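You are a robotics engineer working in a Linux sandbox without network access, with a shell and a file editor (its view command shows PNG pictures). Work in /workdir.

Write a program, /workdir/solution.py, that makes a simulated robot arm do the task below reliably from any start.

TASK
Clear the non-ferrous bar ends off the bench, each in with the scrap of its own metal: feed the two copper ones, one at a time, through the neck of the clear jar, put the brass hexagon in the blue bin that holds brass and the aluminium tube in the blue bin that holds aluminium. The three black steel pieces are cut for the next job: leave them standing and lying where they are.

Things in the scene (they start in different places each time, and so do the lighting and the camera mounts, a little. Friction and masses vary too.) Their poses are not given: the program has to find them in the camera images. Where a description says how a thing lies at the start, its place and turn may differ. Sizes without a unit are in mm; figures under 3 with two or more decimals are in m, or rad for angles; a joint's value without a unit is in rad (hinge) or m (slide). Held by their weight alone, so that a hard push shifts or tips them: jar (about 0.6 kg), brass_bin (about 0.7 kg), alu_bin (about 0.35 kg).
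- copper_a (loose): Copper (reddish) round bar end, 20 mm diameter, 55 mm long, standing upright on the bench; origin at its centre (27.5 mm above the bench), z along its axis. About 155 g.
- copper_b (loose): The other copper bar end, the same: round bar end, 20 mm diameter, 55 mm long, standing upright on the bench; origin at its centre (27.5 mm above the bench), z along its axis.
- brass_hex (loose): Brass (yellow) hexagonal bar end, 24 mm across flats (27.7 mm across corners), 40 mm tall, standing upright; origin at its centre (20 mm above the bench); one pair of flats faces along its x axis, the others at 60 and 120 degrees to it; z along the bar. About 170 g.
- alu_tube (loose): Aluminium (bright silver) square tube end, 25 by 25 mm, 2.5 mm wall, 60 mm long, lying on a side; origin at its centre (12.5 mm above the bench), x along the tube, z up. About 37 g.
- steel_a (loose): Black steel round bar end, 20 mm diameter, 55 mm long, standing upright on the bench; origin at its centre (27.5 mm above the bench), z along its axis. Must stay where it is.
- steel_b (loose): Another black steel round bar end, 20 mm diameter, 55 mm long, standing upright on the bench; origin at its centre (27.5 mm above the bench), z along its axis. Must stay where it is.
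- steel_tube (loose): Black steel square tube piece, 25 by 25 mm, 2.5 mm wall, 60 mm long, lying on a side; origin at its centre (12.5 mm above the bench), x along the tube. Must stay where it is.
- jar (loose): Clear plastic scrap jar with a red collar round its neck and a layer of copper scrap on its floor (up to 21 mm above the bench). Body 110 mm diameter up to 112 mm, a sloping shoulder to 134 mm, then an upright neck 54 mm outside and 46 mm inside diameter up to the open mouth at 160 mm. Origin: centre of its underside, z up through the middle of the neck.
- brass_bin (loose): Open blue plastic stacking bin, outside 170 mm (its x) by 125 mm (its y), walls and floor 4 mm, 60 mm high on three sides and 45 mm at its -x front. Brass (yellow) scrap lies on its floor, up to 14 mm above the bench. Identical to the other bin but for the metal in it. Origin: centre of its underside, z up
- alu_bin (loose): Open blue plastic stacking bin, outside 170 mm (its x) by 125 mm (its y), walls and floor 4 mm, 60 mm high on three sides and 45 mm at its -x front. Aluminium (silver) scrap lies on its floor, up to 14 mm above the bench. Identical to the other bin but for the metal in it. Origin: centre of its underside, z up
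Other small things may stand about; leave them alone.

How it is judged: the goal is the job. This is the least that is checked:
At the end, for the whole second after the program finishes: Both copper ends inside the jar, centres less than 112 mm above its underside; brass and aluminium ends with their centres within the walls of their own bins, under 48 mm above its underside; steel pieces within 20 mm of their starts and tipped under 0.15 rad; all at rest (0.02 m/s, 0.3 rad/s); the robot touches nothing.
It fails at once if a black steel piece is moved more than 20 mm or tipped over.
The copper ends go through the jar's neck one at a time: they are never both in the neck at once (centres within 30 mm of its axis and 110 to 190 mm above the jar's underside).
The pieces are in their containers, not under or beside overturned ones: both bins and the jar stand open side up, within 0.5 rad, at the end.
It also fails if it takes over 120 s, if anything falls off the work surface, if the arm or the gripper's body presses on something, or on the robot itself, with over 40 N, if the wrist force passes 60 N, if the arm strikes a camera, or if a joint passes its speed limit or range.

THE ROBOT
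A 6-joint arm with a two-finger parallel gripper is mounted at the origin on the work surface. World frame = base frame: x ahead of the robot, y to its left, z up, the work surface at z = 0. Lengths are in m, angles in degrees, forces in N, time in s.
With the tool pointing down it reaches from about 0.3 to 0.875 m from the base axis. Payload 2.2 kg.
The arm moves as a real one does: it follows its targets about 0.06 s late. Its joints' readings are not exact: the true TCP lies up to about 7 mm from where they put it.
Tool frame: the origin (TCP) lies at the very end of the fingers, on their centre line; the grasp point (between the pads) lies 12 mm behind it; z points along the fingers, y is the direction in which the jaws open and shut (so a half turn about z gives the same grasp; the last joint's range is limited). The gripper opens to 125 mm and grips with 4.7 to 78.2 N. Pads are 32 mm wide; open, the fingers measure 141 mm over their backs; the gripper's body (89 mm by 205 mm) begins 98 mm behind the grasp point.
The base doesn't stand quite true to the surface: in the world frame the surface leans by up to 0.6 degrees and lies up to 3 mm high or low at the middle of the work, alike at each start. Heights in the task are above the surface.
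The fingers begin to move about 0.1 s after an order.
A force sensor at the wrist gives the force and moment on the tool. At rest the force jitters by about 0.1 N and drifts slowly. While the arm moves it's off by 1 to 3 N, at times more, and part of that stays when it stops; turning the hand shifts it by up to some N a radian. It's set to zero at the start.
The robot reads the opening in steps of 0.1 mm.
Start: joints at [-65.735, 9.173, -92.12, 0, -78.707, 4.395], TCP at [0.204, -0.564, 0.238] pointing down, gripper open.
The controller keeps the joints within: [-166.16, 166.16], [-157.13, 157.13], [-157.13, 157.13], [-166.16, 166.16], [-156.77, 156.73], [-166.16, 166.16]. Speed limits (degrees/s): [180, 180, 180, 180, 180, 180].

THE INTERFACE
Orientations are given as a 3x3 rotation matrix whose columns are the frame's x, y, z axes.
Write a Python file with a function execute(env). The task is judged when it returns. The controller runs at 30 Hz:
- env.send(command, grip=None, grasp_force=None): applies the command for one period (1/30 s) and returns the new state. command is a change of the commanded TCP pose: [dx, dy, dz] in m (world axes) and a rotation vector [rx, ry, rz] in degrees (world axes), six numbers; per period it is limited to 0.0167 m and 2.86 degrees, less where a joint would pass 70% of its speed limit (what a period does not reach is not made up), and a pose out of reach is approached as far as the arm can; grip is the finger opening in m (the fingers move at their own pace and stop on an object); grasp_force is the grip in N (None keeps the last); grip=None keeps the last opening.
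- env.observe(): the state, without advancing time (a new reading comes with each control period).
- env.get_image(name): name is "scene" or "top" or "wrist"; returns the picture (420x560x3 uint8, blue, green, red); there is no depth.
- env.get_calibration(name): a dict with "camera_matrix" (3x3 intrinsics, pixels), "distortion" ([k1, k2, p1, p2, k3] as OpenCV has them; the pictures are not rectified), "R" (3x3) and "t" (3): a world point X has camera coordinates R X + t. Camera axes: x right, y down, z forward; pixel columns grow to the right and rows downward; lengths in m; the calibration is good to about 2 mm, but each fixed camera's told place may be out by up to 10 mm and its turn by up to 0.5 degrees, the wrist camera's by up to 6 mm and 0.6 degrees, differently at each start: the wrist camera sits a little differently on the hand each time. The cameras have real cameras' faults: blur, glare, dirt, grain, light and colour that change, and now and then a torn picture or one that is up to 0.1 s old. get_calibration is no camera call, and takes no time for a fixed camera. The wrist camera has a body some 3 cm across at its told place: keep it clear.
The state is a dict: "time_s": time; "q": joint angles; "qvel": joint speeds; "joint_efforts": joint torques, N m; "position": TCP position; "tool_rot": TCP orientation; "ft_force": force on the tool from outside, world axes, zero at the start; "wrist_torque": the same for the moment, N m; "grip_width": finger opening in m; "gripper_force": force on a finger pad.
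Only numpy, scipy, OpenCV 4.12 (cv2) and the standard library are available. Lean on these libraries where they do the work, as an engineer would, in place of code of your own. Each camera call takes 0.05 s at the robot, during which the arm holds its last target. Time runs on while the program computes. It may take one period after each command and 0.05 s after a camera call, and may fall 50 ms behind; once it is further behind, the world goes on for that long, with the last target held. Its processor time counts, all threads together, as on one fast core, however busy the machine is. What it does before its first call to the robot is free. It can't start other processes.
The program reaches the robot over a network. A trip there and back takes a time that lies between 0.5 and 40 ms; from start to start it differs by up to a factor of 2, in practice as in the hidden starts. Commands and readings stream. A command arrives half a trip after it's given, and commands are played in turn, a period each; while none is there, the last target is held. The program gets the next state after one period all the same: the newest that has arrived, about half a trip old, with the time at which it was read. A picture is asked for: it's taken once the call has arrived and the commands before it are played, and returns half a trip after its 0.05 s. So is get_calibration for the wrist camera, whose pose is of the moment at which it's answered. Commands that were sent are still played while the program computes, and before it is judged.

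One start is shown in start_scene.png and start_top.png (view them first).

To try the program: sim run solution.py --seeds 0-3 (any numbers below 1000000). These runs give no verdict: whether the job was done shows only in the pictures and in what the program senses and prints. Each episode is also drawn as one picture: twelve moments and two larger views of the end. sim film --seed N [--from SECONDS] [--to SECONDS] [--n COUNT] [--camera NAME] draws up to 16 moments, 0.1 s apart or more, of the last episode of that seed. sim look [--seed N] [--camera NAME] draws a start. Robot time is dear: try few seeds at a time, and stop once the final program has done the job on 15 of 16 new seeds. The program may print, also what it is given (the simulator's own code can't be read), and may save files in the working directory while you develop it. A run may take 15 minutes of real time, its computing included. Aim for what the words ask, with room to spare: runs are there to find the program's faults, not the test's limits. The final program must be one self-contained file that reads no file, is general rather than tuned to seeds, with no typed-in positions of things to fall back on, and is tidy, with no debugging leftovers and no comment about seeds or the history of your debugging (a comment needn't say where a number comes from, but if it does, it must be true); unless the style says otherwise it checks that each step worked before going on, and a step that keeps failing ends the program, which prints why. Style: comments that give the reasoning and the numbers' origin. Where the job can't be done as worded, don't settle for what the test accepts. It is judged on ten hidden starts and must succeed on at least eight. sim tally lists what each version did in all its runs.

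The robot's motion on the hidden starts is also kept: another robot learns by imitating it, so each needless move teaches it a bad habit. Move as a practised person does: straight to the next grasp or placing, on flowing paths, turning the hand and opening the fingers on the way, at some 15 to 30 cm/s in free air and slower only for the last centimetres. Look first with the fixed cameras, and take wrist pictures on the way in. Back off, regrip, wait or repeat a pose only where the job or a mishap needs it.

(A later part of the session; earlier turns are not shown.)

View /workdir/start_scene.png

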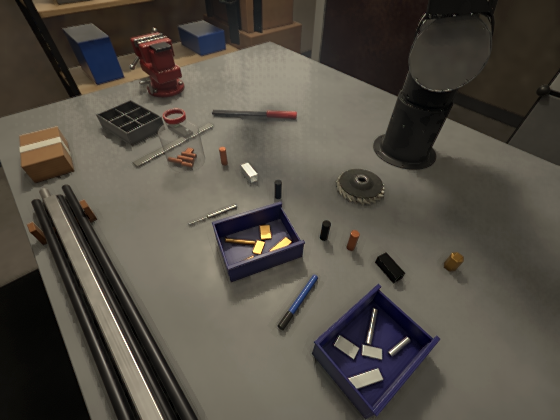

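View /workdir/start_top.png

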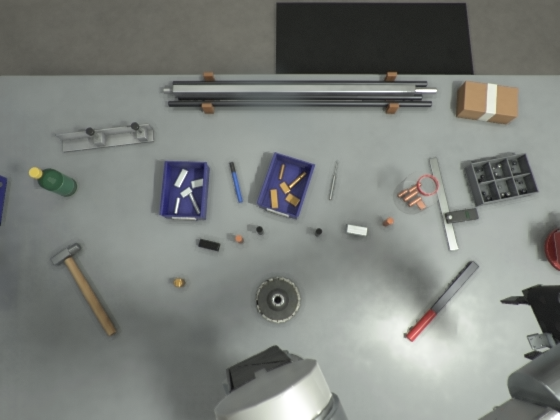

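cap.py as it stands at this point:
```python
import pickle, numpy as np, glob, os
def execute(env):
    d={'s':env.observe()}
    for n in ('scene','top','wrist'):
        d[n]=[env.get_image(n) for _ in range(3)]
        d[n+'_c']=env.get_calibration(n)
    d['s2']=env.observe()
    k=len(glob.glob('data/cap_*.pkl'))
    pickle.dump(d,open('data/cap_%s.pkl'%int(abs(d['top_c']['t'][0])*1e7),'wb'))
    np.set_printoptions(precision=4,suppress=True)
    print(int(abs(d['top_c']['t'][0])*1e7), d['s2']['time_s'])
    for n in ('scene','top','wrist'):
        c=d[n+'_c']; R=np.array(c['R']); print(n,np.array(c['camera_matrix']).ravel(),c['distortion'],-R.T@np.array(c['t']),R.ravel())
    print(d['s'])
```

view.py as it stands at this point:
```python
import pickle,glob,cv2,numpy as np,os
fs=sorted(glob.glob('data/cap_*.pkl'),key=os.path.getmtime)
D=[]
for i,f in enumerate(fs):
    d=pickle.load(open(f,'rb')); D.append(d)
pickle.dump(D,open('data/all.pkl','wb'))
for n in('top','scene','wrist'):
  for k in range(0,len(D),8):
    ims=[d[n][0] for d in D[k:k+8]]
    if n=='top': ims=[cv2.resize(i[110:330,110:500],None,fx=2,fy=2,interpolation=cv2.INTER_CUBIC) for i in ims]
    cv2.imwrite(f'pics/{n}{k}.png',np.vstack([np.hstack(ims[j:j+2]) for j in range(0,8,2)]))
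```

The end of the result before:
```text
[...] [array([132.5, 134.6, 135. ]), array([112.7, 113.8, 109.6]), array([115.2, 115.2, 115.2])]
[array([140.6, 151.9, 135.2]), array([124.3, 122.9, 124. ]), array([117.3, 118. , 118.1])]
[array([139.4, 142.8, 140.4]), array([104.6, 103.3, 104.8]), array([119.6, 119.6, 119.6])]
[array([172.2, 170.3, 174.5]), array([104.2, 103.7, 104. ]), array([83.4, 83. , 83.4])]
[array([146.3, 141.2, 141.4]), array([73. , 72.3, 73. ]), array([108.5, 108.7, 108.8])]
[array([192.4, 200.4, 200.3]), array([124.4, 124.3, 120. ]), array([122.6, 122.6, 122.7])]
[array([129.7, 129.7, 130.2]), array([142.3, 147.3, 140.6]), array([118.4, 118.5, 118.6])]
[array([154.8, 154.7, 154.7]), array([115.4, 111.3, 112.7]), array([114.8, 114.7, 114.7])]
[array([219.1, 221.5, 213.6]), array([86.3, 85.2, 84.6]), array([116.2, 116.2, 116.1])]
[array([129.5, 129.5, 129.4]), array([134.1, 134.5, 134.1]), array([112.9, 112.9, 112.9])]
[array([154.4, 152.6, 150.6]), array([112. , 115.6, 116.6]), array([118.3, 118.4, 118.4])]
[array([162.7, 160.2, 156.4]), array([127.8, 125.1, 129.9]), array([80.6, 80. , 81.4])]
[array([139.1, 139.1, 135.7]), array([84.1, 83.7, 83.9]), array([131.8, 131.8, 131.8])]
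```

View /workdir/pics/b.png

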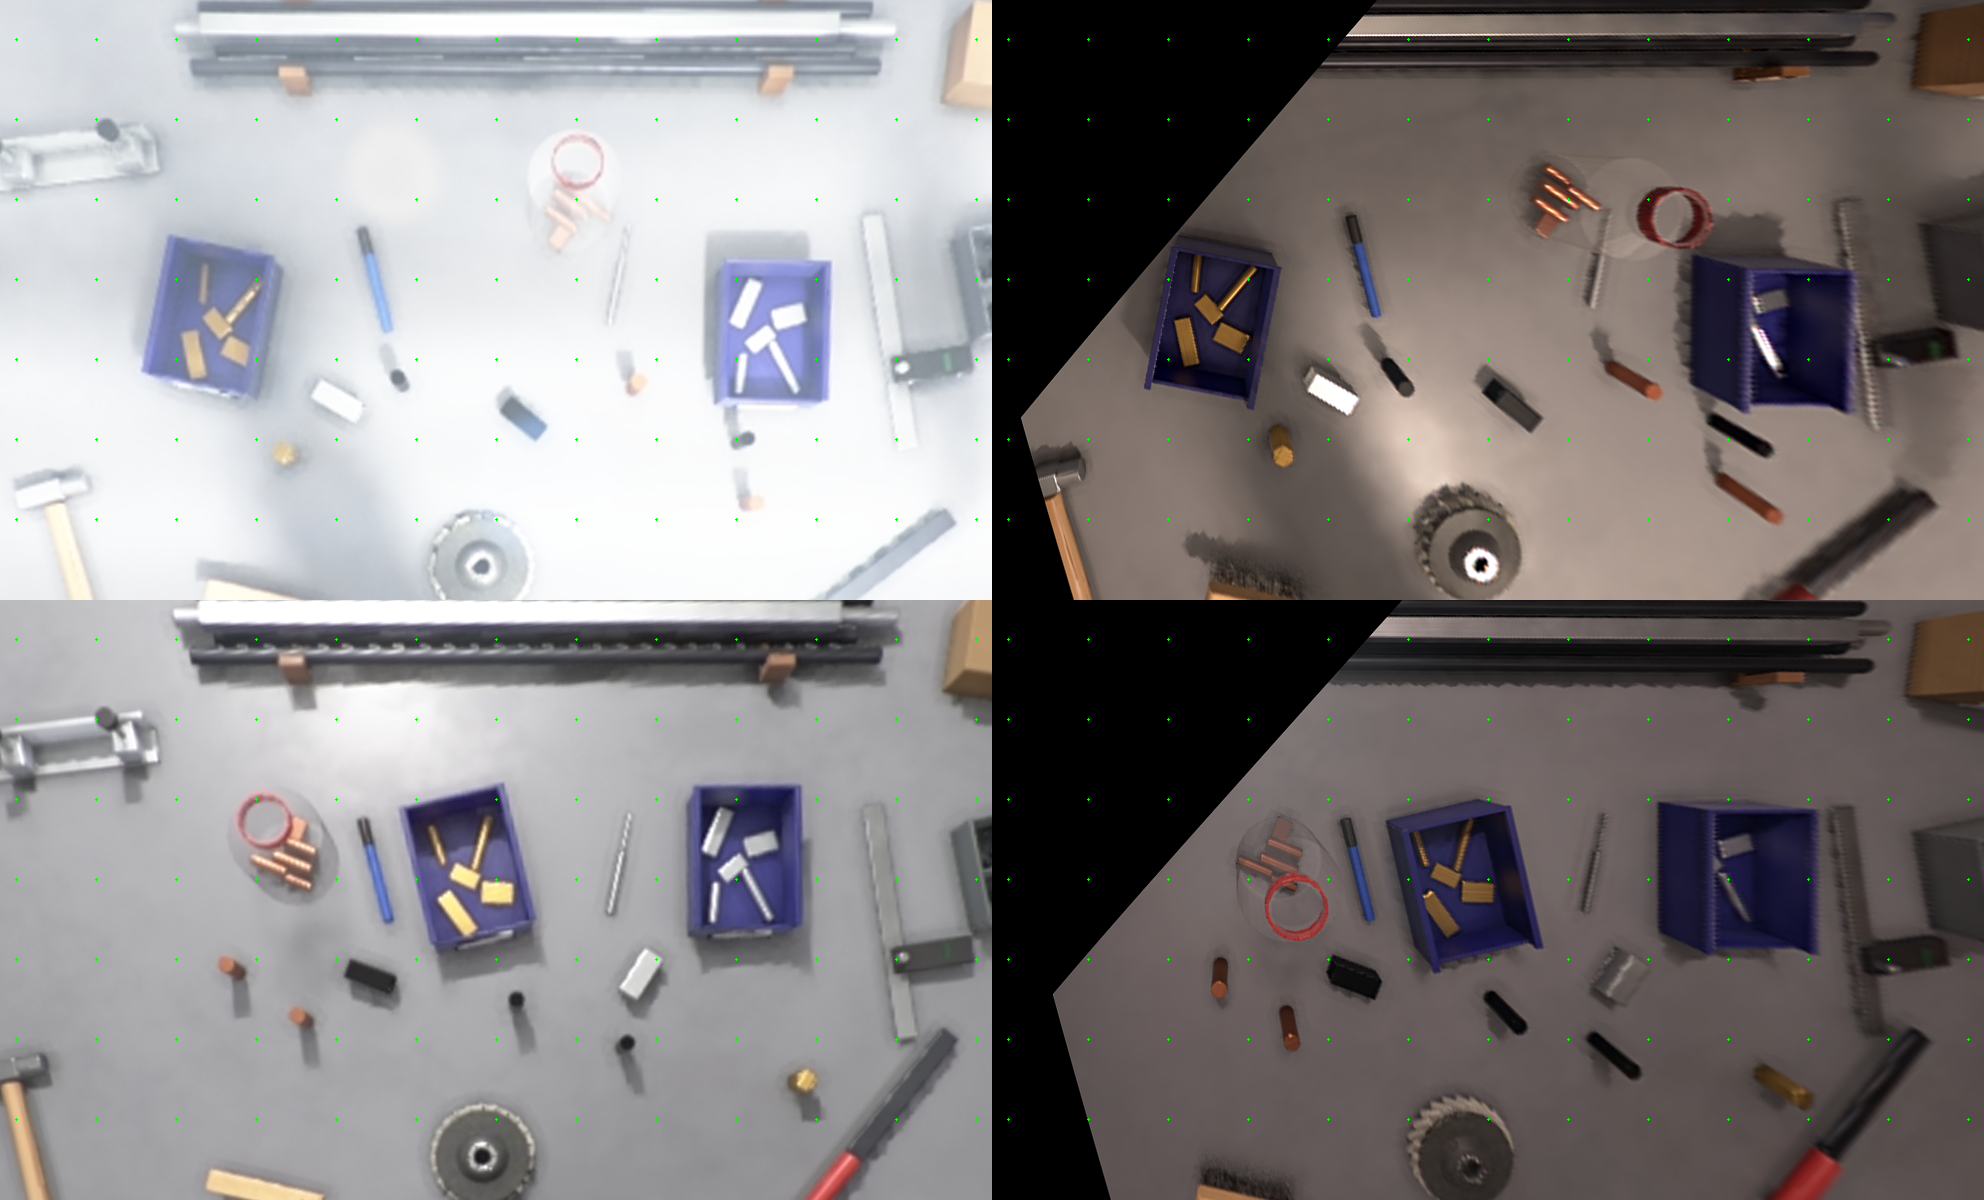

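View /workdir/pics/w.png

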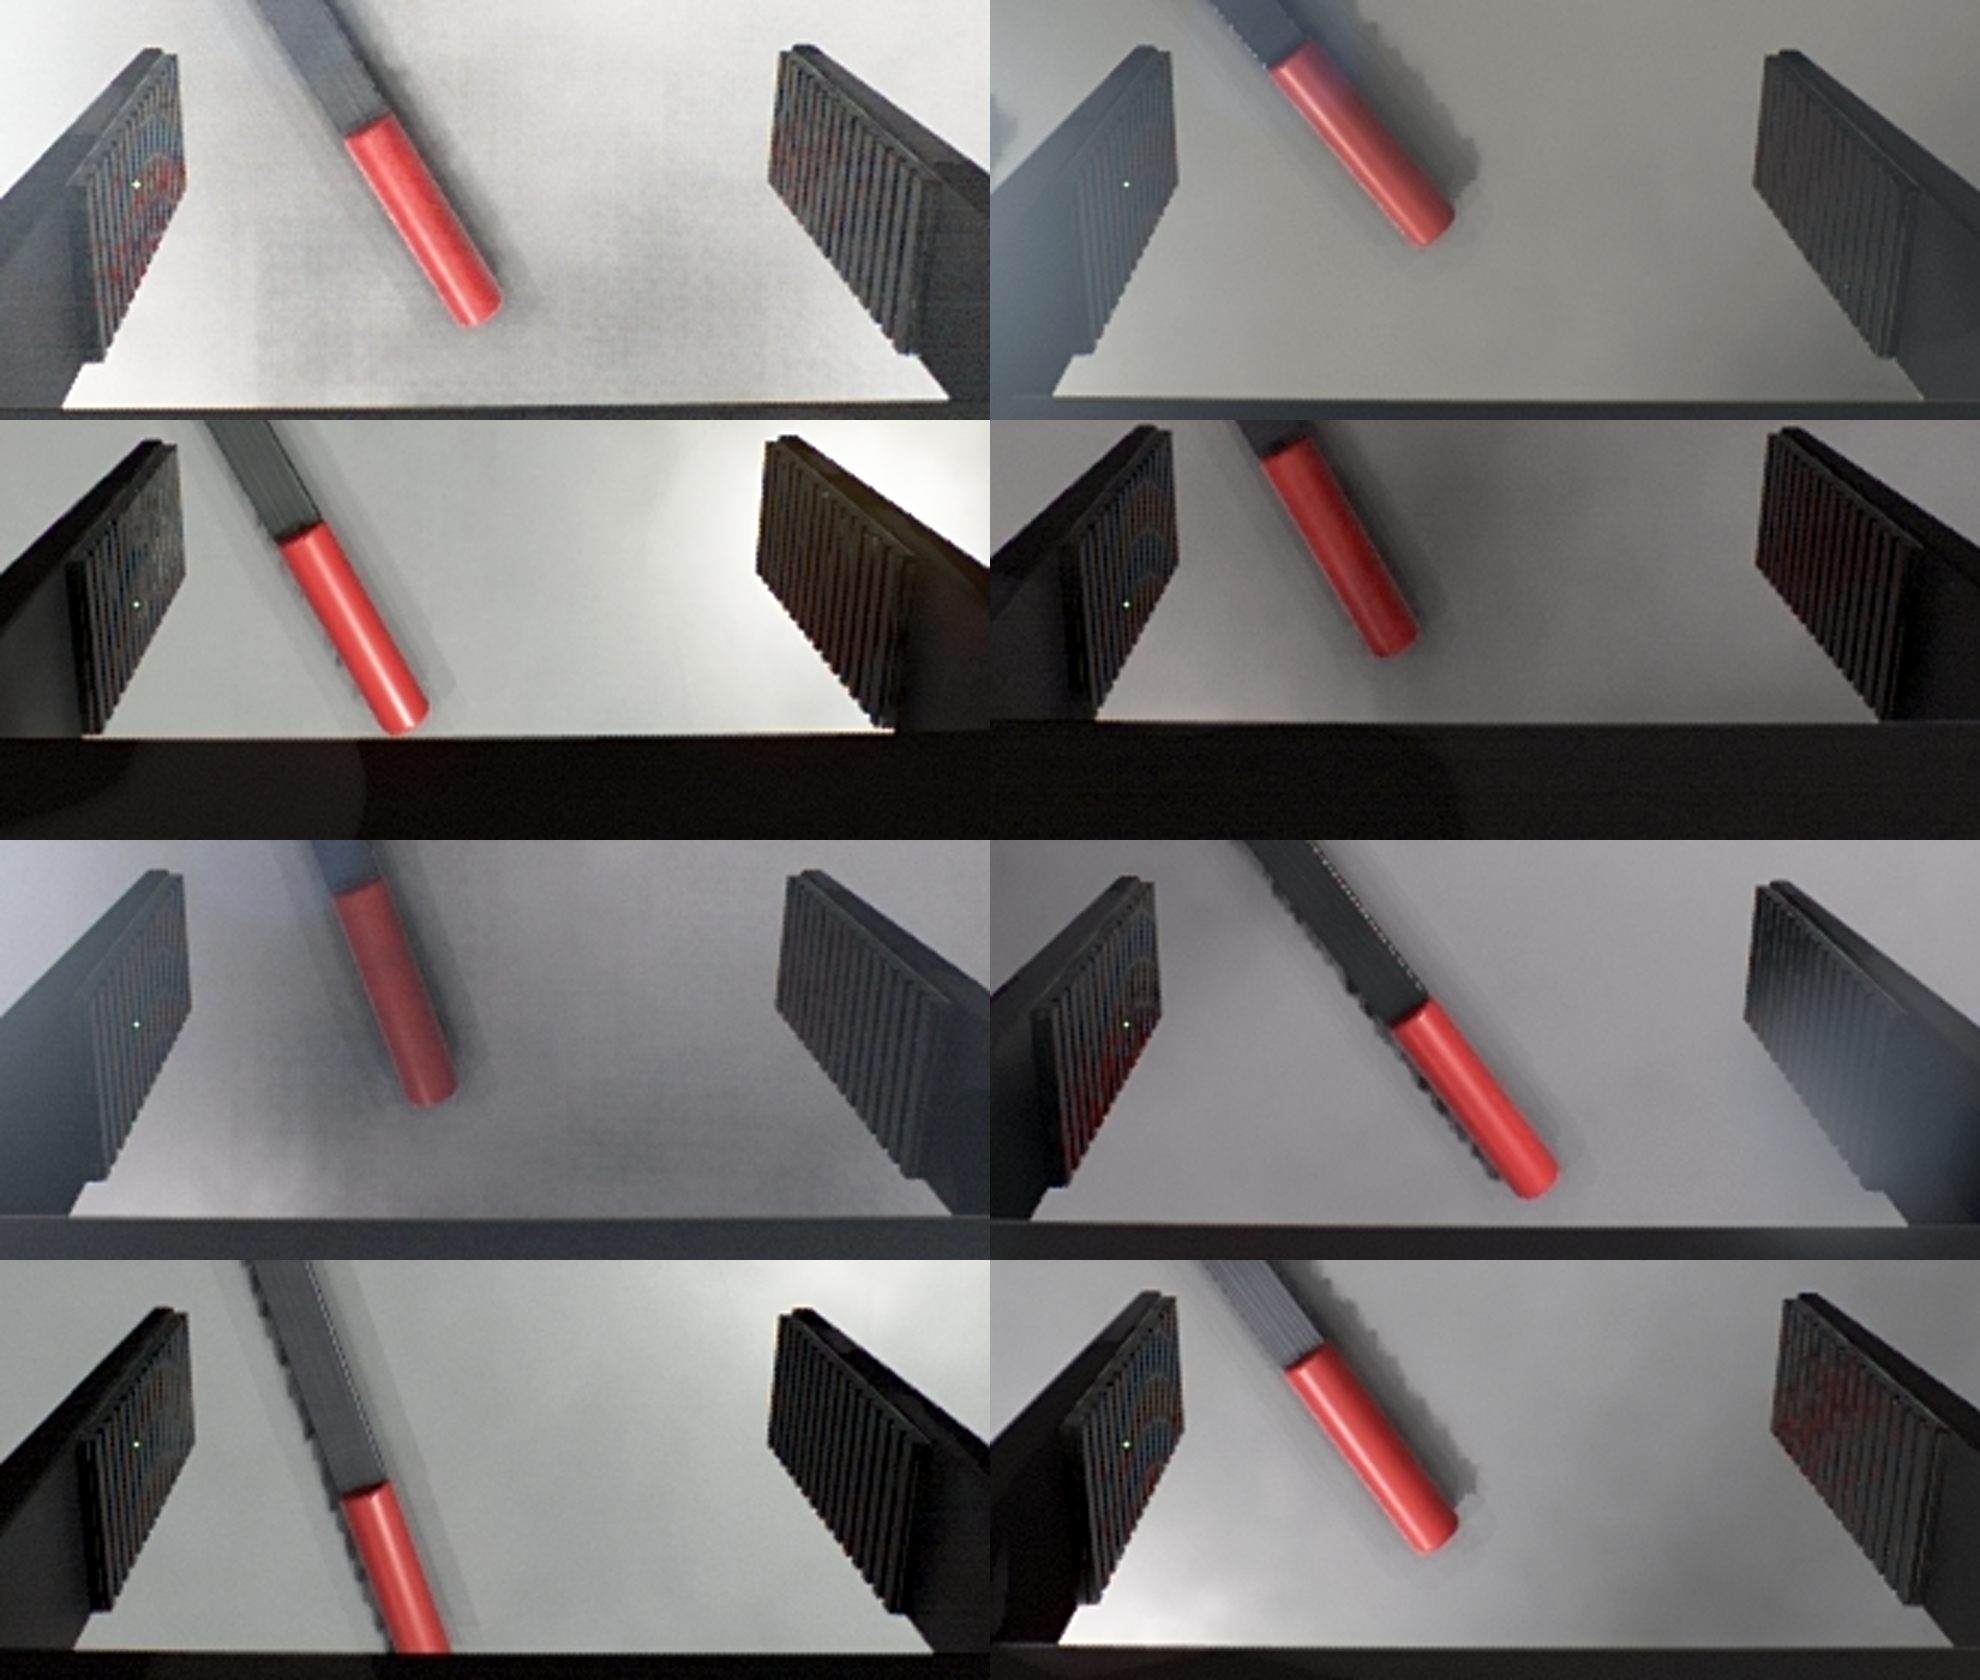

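```bash
cd /workdir; sim run cap.py --seeds 16-39 >/dev/null; python3 view.py; cat > v3.py <<'E'
import pickle,cv2,numpy as np
np.set_printoptions(precision=4,suppress=True)
D=pickle.load(open('data/all.pkl','rb'))
for i,d in enumerate(D):
  for n in('top','scene','wrist'):
    g=[cv2.GaussianBlur(x.mean(2).astype('f4'),(0,0),1.5) for x in d[n]]
    g=[x/x.mean() for x in g]
    e=[np.abs(cv2.Sobel(g[a]-g[b],cv2.CV_32F,1,0)).max() for a,b in((0,1),(1,2),(0,2))]
    if max(e)>.4: print(i,n,np.round(e,2))
d=D[0];c=d['wrist_c'];s=d['s2'];R=np.array(c['R']);t=np.array(c['t'])
Rt=R@s['tool_rot'];tt=R@s['position']+t
print(Rt,tt,-Rt.T@tt)
ims=[x['wrist'][0].mean(2) for x in D]
m=np.mean([np.clip(i/np.median(i[150:300,220:380]),0,1) for i in ims],0)
im=cv2.cvtColor(cv2.resize((m*255).astype('u1'),None,fx=3,fy=3),cv2.COLOR_GRAY2BGR)
def pr(P): return (cv2.projectPoints(np.array(P,float),cv2.Rodrigues(Rt)[0],tt,np.array(c['camera_matrix']),np.array(c['distortion']))[0][:,0]*3+1).astype(int)
for sg in(1,-1):
  for y,col in((.0625,(0,255,0)),(.0705,(0,0,255))):
    cv2.polylines(im,[pr([[.016,sg*y,-.1],[.016,sg*y,0],[-.016,sg*y,0],[-.016,sg*y,-.1]])],False,col)
    for z in (.02,.04,.06,.08): cv2.circle(im,tuple(pr([[.016,sg*y,-z]])[0]),3,col)
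cv2.imwrite('pics/w.png',im[600:])
E
python3 v3.py
```

View /workdir/pics/w.png

View /workdir/pics/top16.png

```text
0 scene [1.07 0.8  1.29]
4 top [0.26 0.45 0.29]
5 scene [1.46 1.7  0.76]
6 scene [0.44 0.5  0.42]
8 scene [0.36 0.41 0.11]
9 scene [0.94 1.11 0.56]
11 top [1.06 0.6  0.57]
11 scene [1.05 0.96 1.41]
12 scene [0.26 0.57 0.41]
13 scene [0.79 0.46 0.78]
14 wrist [0.23 0.46 0.37]
16 scene [0.53 0.2  0.54]
16 wrist [0.21 0.45 0.33]
18 scene [1.74 0.81 1.95]
20 top [0.63 0.64 0.22]
22 top [0.39 0.39 0.44]
24 scene [1.24 1.35 1.01]
28 scene [0.46 0.4  0.15]
29 wrist [0.39 0.41 0.44]
30 scene [0.67 0.64 0.5 ]
32 top [0.43 0.14 0.39]
33 scene [0.42 0.42 0.43]
36 top [0.5  0.49 0.11]
37 scene [0.43 0.48 0.22]
38 scene [0.6  0.62 0.25]
38 wrist [0.38 0.55 0.74]
39 scene [0.66 0.3  0.67]
[[ 0.0004  1.     -0.0001]
 [-0.9696  0.0003 -0.2449]
 [-0.2449  0.0002  0.9696]] [0.0117 0.0252 0.2178] [ 0.0778 -0.0117 -0.205 ]
```

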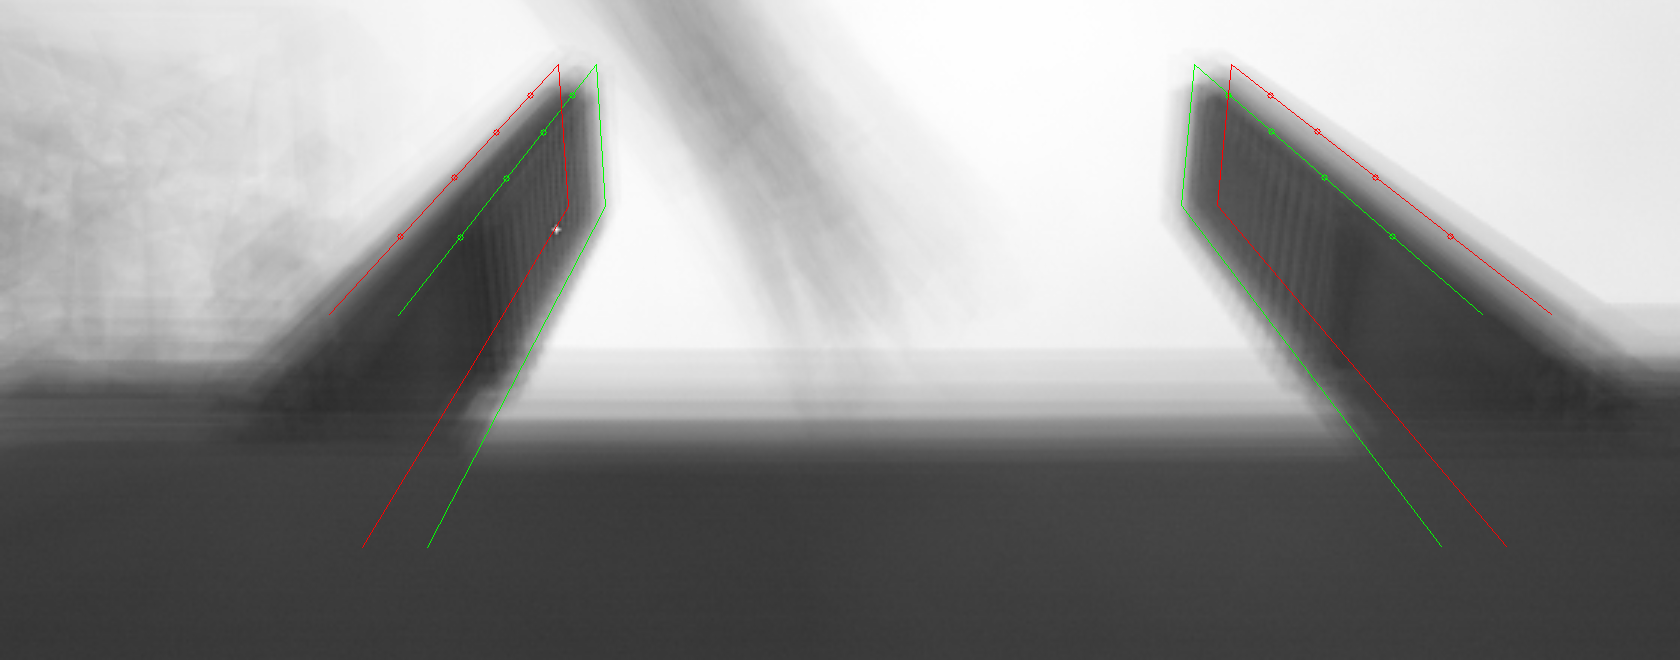

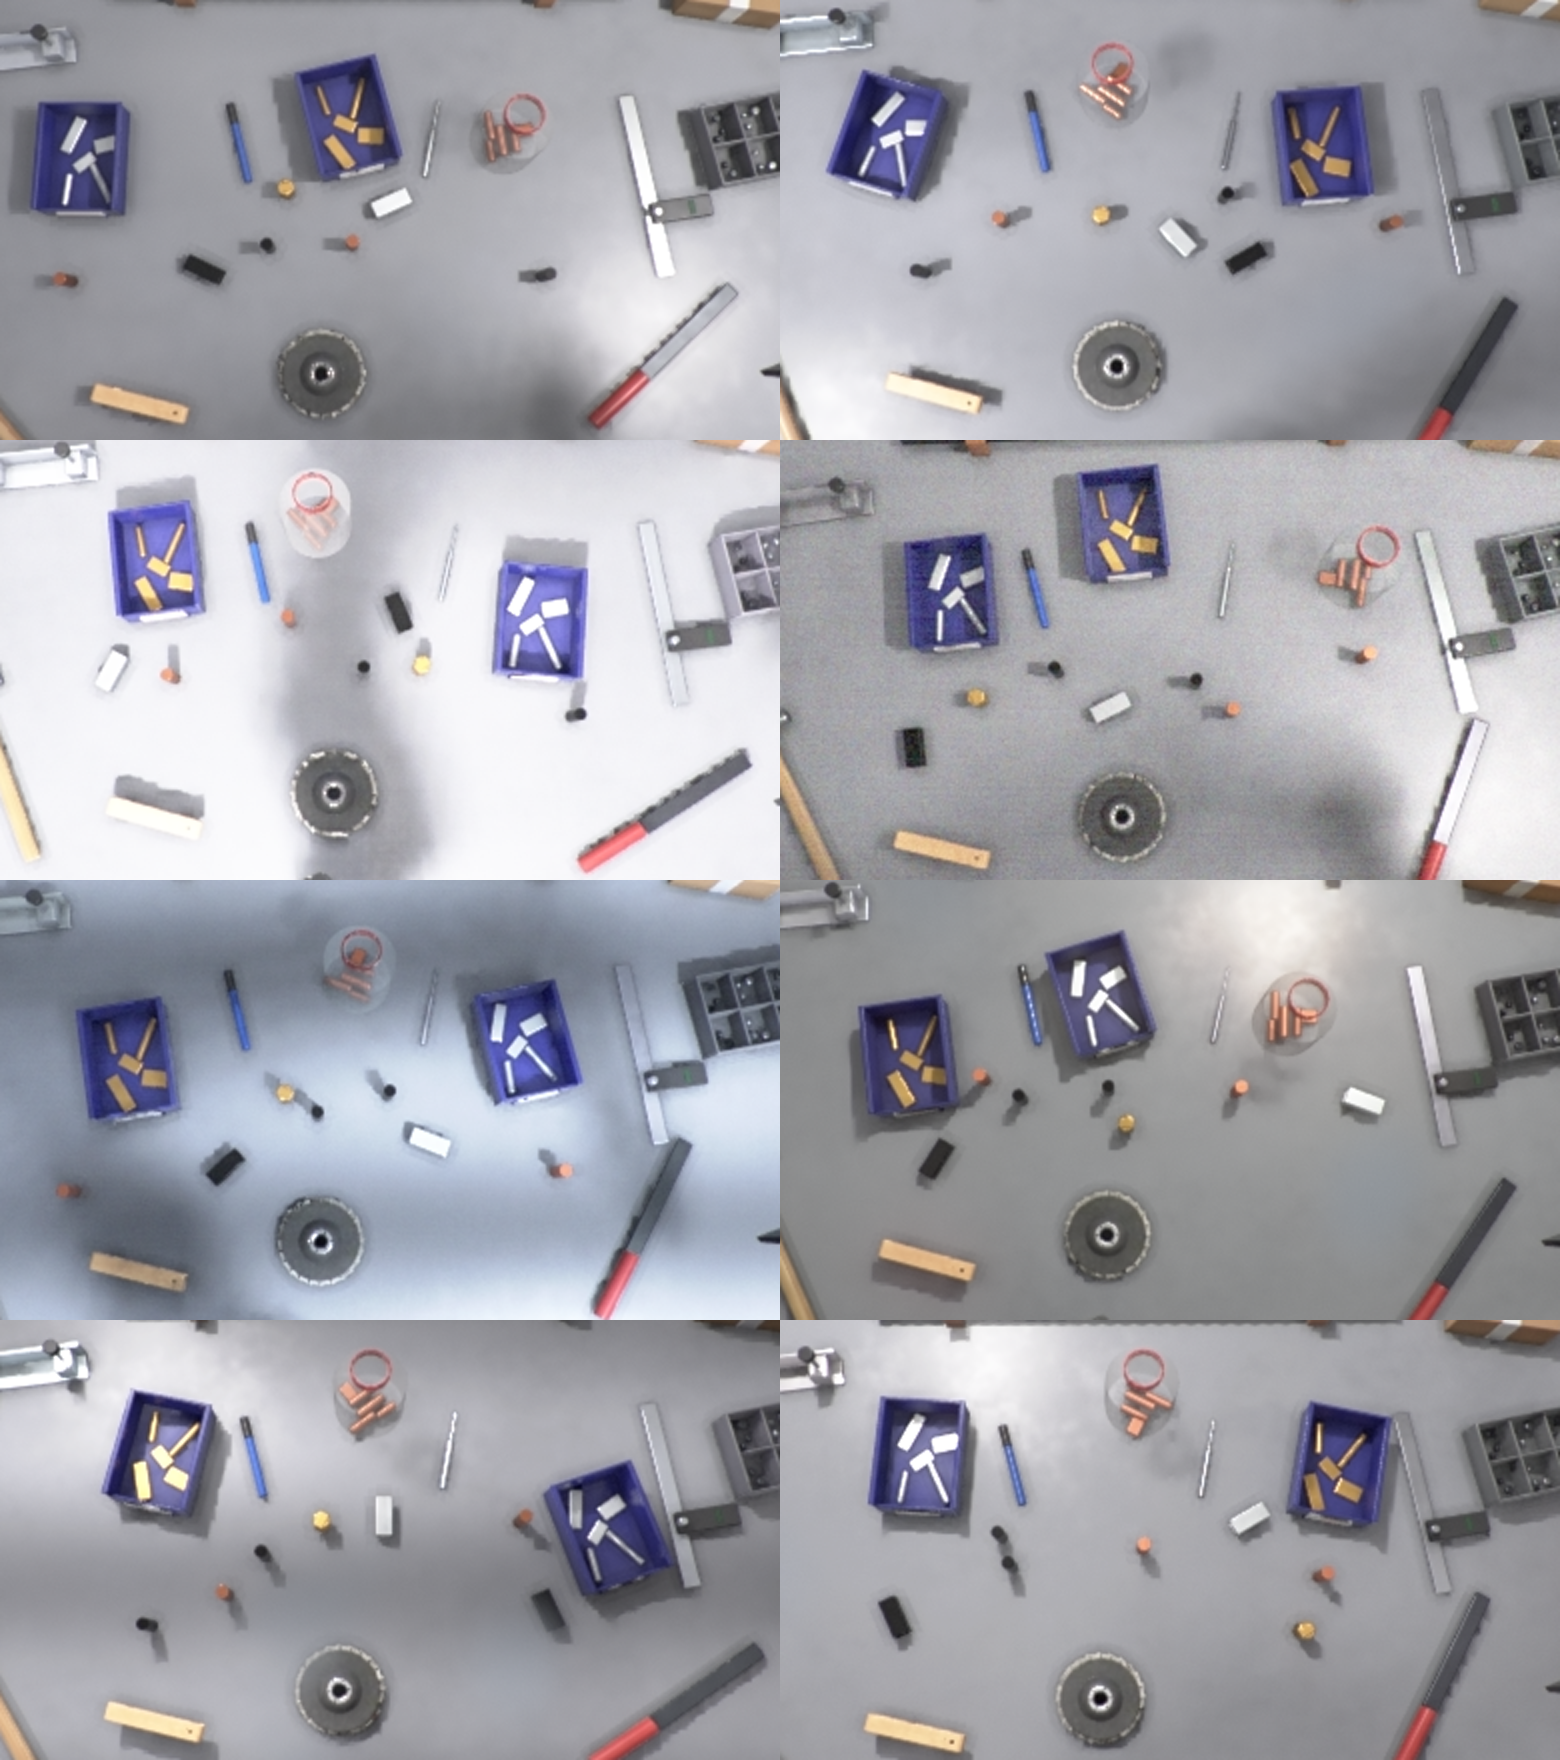

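```bash
cd /workdir; cat > vis.py <<'E'
import itertools
from dataclasses import dataclass, field, replace

import cv2
import numpy as np
from scipy.ndimage import maximum_filter
from scipy.spatial.transform import Rotation

cv2.setNumThreads(1)

# ---------------------------------------------------------------- the things

def polygon(corners, radius, phase=0.0):
    a = phase + np.arange(corners) * 2 * np.pi / corners
    return radius * np.c_[np.cos(a), np.sin(a)]


def rectangle(length, width):
    return np.array([[1, 1], [-1, 1], [-1, -1], [1, -1]]) * [length / 2, width / 2]


def turn2(yaw):
    return np.array([[np.cos(yaw), -np.sin(yaw)], [np.sin(yaw), np.cos(yaw)]])


@dataclass(frozen=True, eq=False)
class Shape:
    """An upright prism: its plan, its top and bottom heights, and the turn after which it looks the same."""
    plan: np.ndarray
    top: float
    bottom: float = 0.0
    period: float = 0.0      # 0 for a round thing
    bore: float = 0.0        # radius of a hole right through


ROUND = Shape(polygon(24, 0.010), 0.055)
HEXAGON = Shape(polygon(6, 0.01386, np.pi / 6), 0.040, period=np.pi / 3)
TUBE = Shape(rectangle(0.060, 0.025), 0.025, period=np.pi)
TUBE_FACE = replace(TUBE, bottom=TUBE.top)
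BIN = Shape(rectangle(0.170, 0.125), 0.060, period=np.pi)
COLLAR = Shape(polygon(32, 0.0295), 0.160, 0.150, bore=0.027)
JAR_RADIUS = 0.055
REACH = (0.30, 0.875)

# Colour cues, as weights on blue, green, red of a white-balanced picture.
WARM, RED, BLUE, DARK = (-1, 0, 1), (0, -1, 1), (1, -0.5, -0.5), (-0.25, -0.5, -0.25)


@dataclass
class Find:
    shape: Shape
    xy: np.ndarray
    yaw: float = 0.0
    score: float = 0.0
    weakest: float = 0.0
    colour: np.ndarray = None
    around: np.ndarray = None


class View:
    def __init__(self, picture, calibration, hidden=None):
        self.K = np.asarray(calibration["camera_matrix"], float)
        self.distortion = np.asarray(calibration["distortion"], float)
        self.R = np.asarray(calibration["R"], float)
        self.t = np.asarray(calibration["t"], float)
        self.eye = -self.R.T @ self.t
        picture = picture.astype(np.float32)
        h, w = picture.shape[:2]
        bench = np.median(picture[h // 8:h * 3 // 4:6, w // 6:w * 5 // 6:6].reshape(-1, 3), axis=0)
        picture = cv2.transform(picture, np.diag(128 / np.maximum(bench, 8)))
        seen = np.ones((h, w), np.float32) if hidden is None else 1 - hidden.astype(np.float32)
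        self.picture = cv2.merge([picture, seen])

    def pixels(self, points):
        return cv2.projectPoints(np.asarray(points, float).reshape(-1, 3), cv2.Rodrigues(self.R)[0], self.t, self.K, self.distortion)[0][:, 0]

    def rectified(self, corner, size, step, z):
        plane = np.c_[self.R[:, :2] * step, self.R @ [*corner, z] + self.t]
        maps = cv2.initUndistortRectifyMap(self.K, self.distortion, np.linalg.inv(plane), np.eye(3), size, cv2.CV_32FC1)
        patch = cv2.remap(self.picture, *maps, cv2.INTER_LINEAR)
        return patch[..., :3], patch[..., 3] > 0.99

    def pixel_size(self, xy, z):
        return np.linalg.norm(self.eye - [*xy, z]) / self.K[0, 0]

    def outline(self, shape, xy, yaw):
        """Top and bottom rims as they fall on the plane of the top, relative to xy."""
        top = shape.plan @ turn2(yaw).T
        shrink = (self.eye[2] - shape.top) / (self.eye[2] - shape.bottom)
        return top, top * shrink + (self.eye[:2] - xy) * (1 - shrink)


def gradient(image, blur):
    image = cv2.GaussianBlur(image, (0, 0), blur)
    return np.dstack([cv2.Sobel(image, cv2.CV_32F, 1, 0), cv2.Sobel(image, cv2.CV_32F, 0, 1)]) / 8


def unsigned(field):
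    x, y = field[..., 0], field[..., 1]
    return np.dstack([x * x - y * y, 2 * x * y]) / (np.hypot(x, y)[..., None] + 1e-9)


def edges(patch, seen, cue, pixel, signed=True, knee=5.0):
    blur = max(0.7, 0.6 * pixel)
    g = gradient(cv2.transform(patch, np.float32([cue])), blur) * pixel
    g /= np.sqrt(g[..., 0] ** 2 + g[..., 1] ** 2 + knee ** 2)[..., None]
    k = 2 * int(2 * blur) + 1
    g *= cv2.erode(seen.astype(np.uint8), np.ones((k, k), np.uint8))[..., None]
    return g if signed else unsigned(g)


def silhouette(view, shape, xy, yaw, corner, size, step):
    fine = 3
    mask = np.zeros((size[1] * fine, size[0] * fine), np.uint8)
    def cells(p): return np.int32(np.round((((p - corner) / step + 0.5) * fine - 0.5) * 16))
    rims = view.outline(shape, xy, yaw)
    cv2.fillConvexPoly(mask, cv2.convexHull(cells(np.vstack(rims))), 255, shift=4)
    if shape.bore:
        holes = view.outline(replace(shape, plan=polygon(32, shape.bore)), xy, 0)
        area, hole = cv2.intersectConvexConvex(*(np.float32(h * 1000) for h in holes))
        if area > 0:
            cv2.fillConvexPoly(mask, cv2.convexHull(cells(hole[:, 0] / 1000)), 0, shift=4)
    return cv2.resize(mask, size, interpolation=cv2.INTER_AREA).astype(np.float32) / 255


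def vertex(a, b, c):
    bend = a - 2 * b + c
    return float(np.clip(0.5 * (a - c) / bend, -0.5, 0.5)) if bend < 0 else 0.0


class Search:
    """Scores of a shape's outline at every place (and the given turns) within `span` of `xy`."""

    def __init__(self, view, shape, cue, xy, span, step, yaws=(0.0,), signed=True):
        self.shape, self.step, self.yaws, self.signed = shape, step, np.asarray(yaws, float), signed
        xy = np.asarray(xy, float)
        rims = np.vstack([np.vstack(view.outline(shape, xy, y)) for y in yaws])
        corner = rims.min(0) - 0.008
        size = tuple(int(n) for n in np.ceil((rims.max(0) + 0.008 - corner) / step) + 1)
        slack = np.ceil(np.broadcast_to(span, 2) / step).astype(int)
        self.origin = xy - slack * step
        self.patch, self.seen = view.rectified(self.origin + corner, tuple(int(n) for n in size + 2 * slack), step, shape.top)
        self.edges = edges(self.patch, self.seen, cue, view.pixel_size(xy, shape.top) / step, signed)
        self.masks = [silhouette(view, shape, xy, y, corner, size, step) for y in yaws]
        self.normals = [gradient(m, 0.6) for m in self.masks]
        self.scores = np.array([cv2.matchTemplate(self.edges, self.template(n), cv2.TM_CCORR) for n in self.normals])

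    def template(self, normals):
        return (normals if self.signed else unsigned(normals)) / np.hypot(normals[..., 0], normals[..., 1]).sum()

    def places(self):
        rows, cols = np.indices(self.scores.shape[1:])
        return self.origin + np.dstack([cols, rows]) * self.step

    def best(self, count=1, apart=0.02, allowed=None):
        flat = self.scores.max(0)
        if allowed is not None:
            flat = np.where(allowed(self.places()), flat, -1).astype(np.float32)
        finds = []
        for _ in range(count):
            row, col = np.unravel_index(flat.argmax(), flat.shape)
            finds.append(self.read(self.scores[:, row, col].argmax(), row, col))
            cv2.circle(flat, (int(col), int(row)), int(apart / self.step), -1, -1)
        return finds

    def read(self, k, row, col):
        s = self.scores
        n, h, w = s.shape
        dx = vertex(*s[k, row, col - 1:col + 2]) if 0 < col < w - 1 else 0
        dy = vertex(*s[k, row - 1:row + 2, col]) if 0 < row < h - 1 else 0
        yaw = self.yaws[k]
        if 0 < k < n - 1:
            near = s[k - 1:k + 2, max(row - 1, 0):row + 2, max(col - 1, 0):col + 2]
            yaw += vertex(*near.max(axis=(1, 2))) * (self.yaws[1] - self.yaws[0])
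        mask, normals = self.masks[k], self.normals[k]
        window = np.s_[row:row + mask.shape[0], col:col + mask.shape[1]]
        template, seen = self.template(normals), self.seen[window]
        support = (self.edges[window] * template).sum(2)
        weight = np.hypot(template[..., 0], template[..., 1])
        side = np.round((np.arctan2(normals[..., 1], normals[..., 0]) - yaw) / (np.pi / 2)).astype(int).ravel() % 4
        sides = np.bincount(side, support.ravel(), 4) / np.maximum(np.bincount(side, weight.ravel(), 4), 1e-6)
        def colour(where):
            where = where & seen
            return np.median(self.patch[window][where], axis=0) if where.any() else np.full(3, 128.0)
        solid = np.uint8(mask > 0.5)
        outside = cv2.distanceTransform(1 - solid, cv2.DIST_L2, 3) * self.step
        return Find(self.shape, self.origin + np.array([col + dx, row + dy]) * self.step, float(yaw), float(s[k, row, col]),
                    float(sides.min()), colour(solid > 0), colour((outside > 0.004) & (outside < 0.010)))
E
cat > t1.py <<'E'
import pickle,time,sys
from vis import *
np.set_printoptions(precision=3,suppress=True,linewidth=200)
D=pickle.load(open('data/all.pkl','rb'))
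def inreach(p):
    r=np.linalg.norm(p,axis=-1); return (r>.3)&(r<.875)
tiles=[]
for i,d in enumerate(D):
    t0=time.process_time()
    top=View(np.mean(d['top'][:2],0),d['top_c']); sc=View(np.mean(d['scene'][:2],0),d['scene_c'])
    C,S=(.55,0),(.3,.55)
    bins=Search(top,BIN,BLUE,C,S,.006,np.radians(np.arange(-90,90,12))).best(3,.11,inreach)
    b2=[Search(top,BIN,BLUE,b.xy,.015,.003,b.yaw+np.radians(np.arange(-9,10,3))).best()[0] for b in bins[:2]]
    b3=[Search(sc,BIN,BLUE,b.xy,.04,.003,[b.yaw]).best()[0] for b in b2]
    t1=time.process_time()
    j=Search(top,replace(COLLAR,bottom=.16,bore=.025),RED,C,S,.003).best(2,.05,inreach)
    j2=Search(top,COLLAR,RED,j[0].xy,.01,.0015).best()[0]
    j3=Search(sc,COLLAR,RED,j[0].xy,.04,.0015).best()[0]
    t2=time.process_time()
    print(i,'bins',np.array([b.score for b in bins+b2+b3]),[(a.xy-b.xy)*1000 for a,b in zip(b3,b2)],'jar',np.array([x.score for x in j+[j2,j3]]),j2.xy,(j3.xy-j2.xy)*1000,round(t1-t0,3),round(t2-t1,3))
E
python3 t1.py
```

```text
Traceback (most recent call last):
  File "/workdir/t1.py", line 12, in <module>
    bins=Search(top,BIN,BLUE,C,S,.006,np.radians(np.arange(-90,90,12))).best(3,.11,inreach)
         ~~~~~~^^^^^^^^^^^^^^^^^^^^^^^^^^^^^^^^^^^^^^^^^^^^^^^^^^^^^^^^
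  File "/workdir/vis.py", line 146, in __init__
    self.scores = np.array([cv2.matchTemplate(self.edges, self.template(n), cv2.TM_CCORR) for n in self.normals])
                            ~~~~~~~~~~~~~~~~~^^^^^^^^^^^^^^^^^^^^^^^^^^^^^^^^^^^^^^^^^^^^
cv2.error: OpenCV(4.12.0) /io/opencv/modules/imgproc/src/templmatch.cpp:1168: error: (-215:Assertion failed) (depth == CV_8U || depth == CV_32F) && type == _templ.type() && _img.dims() <= 2 in function 'matchTemplate'
```

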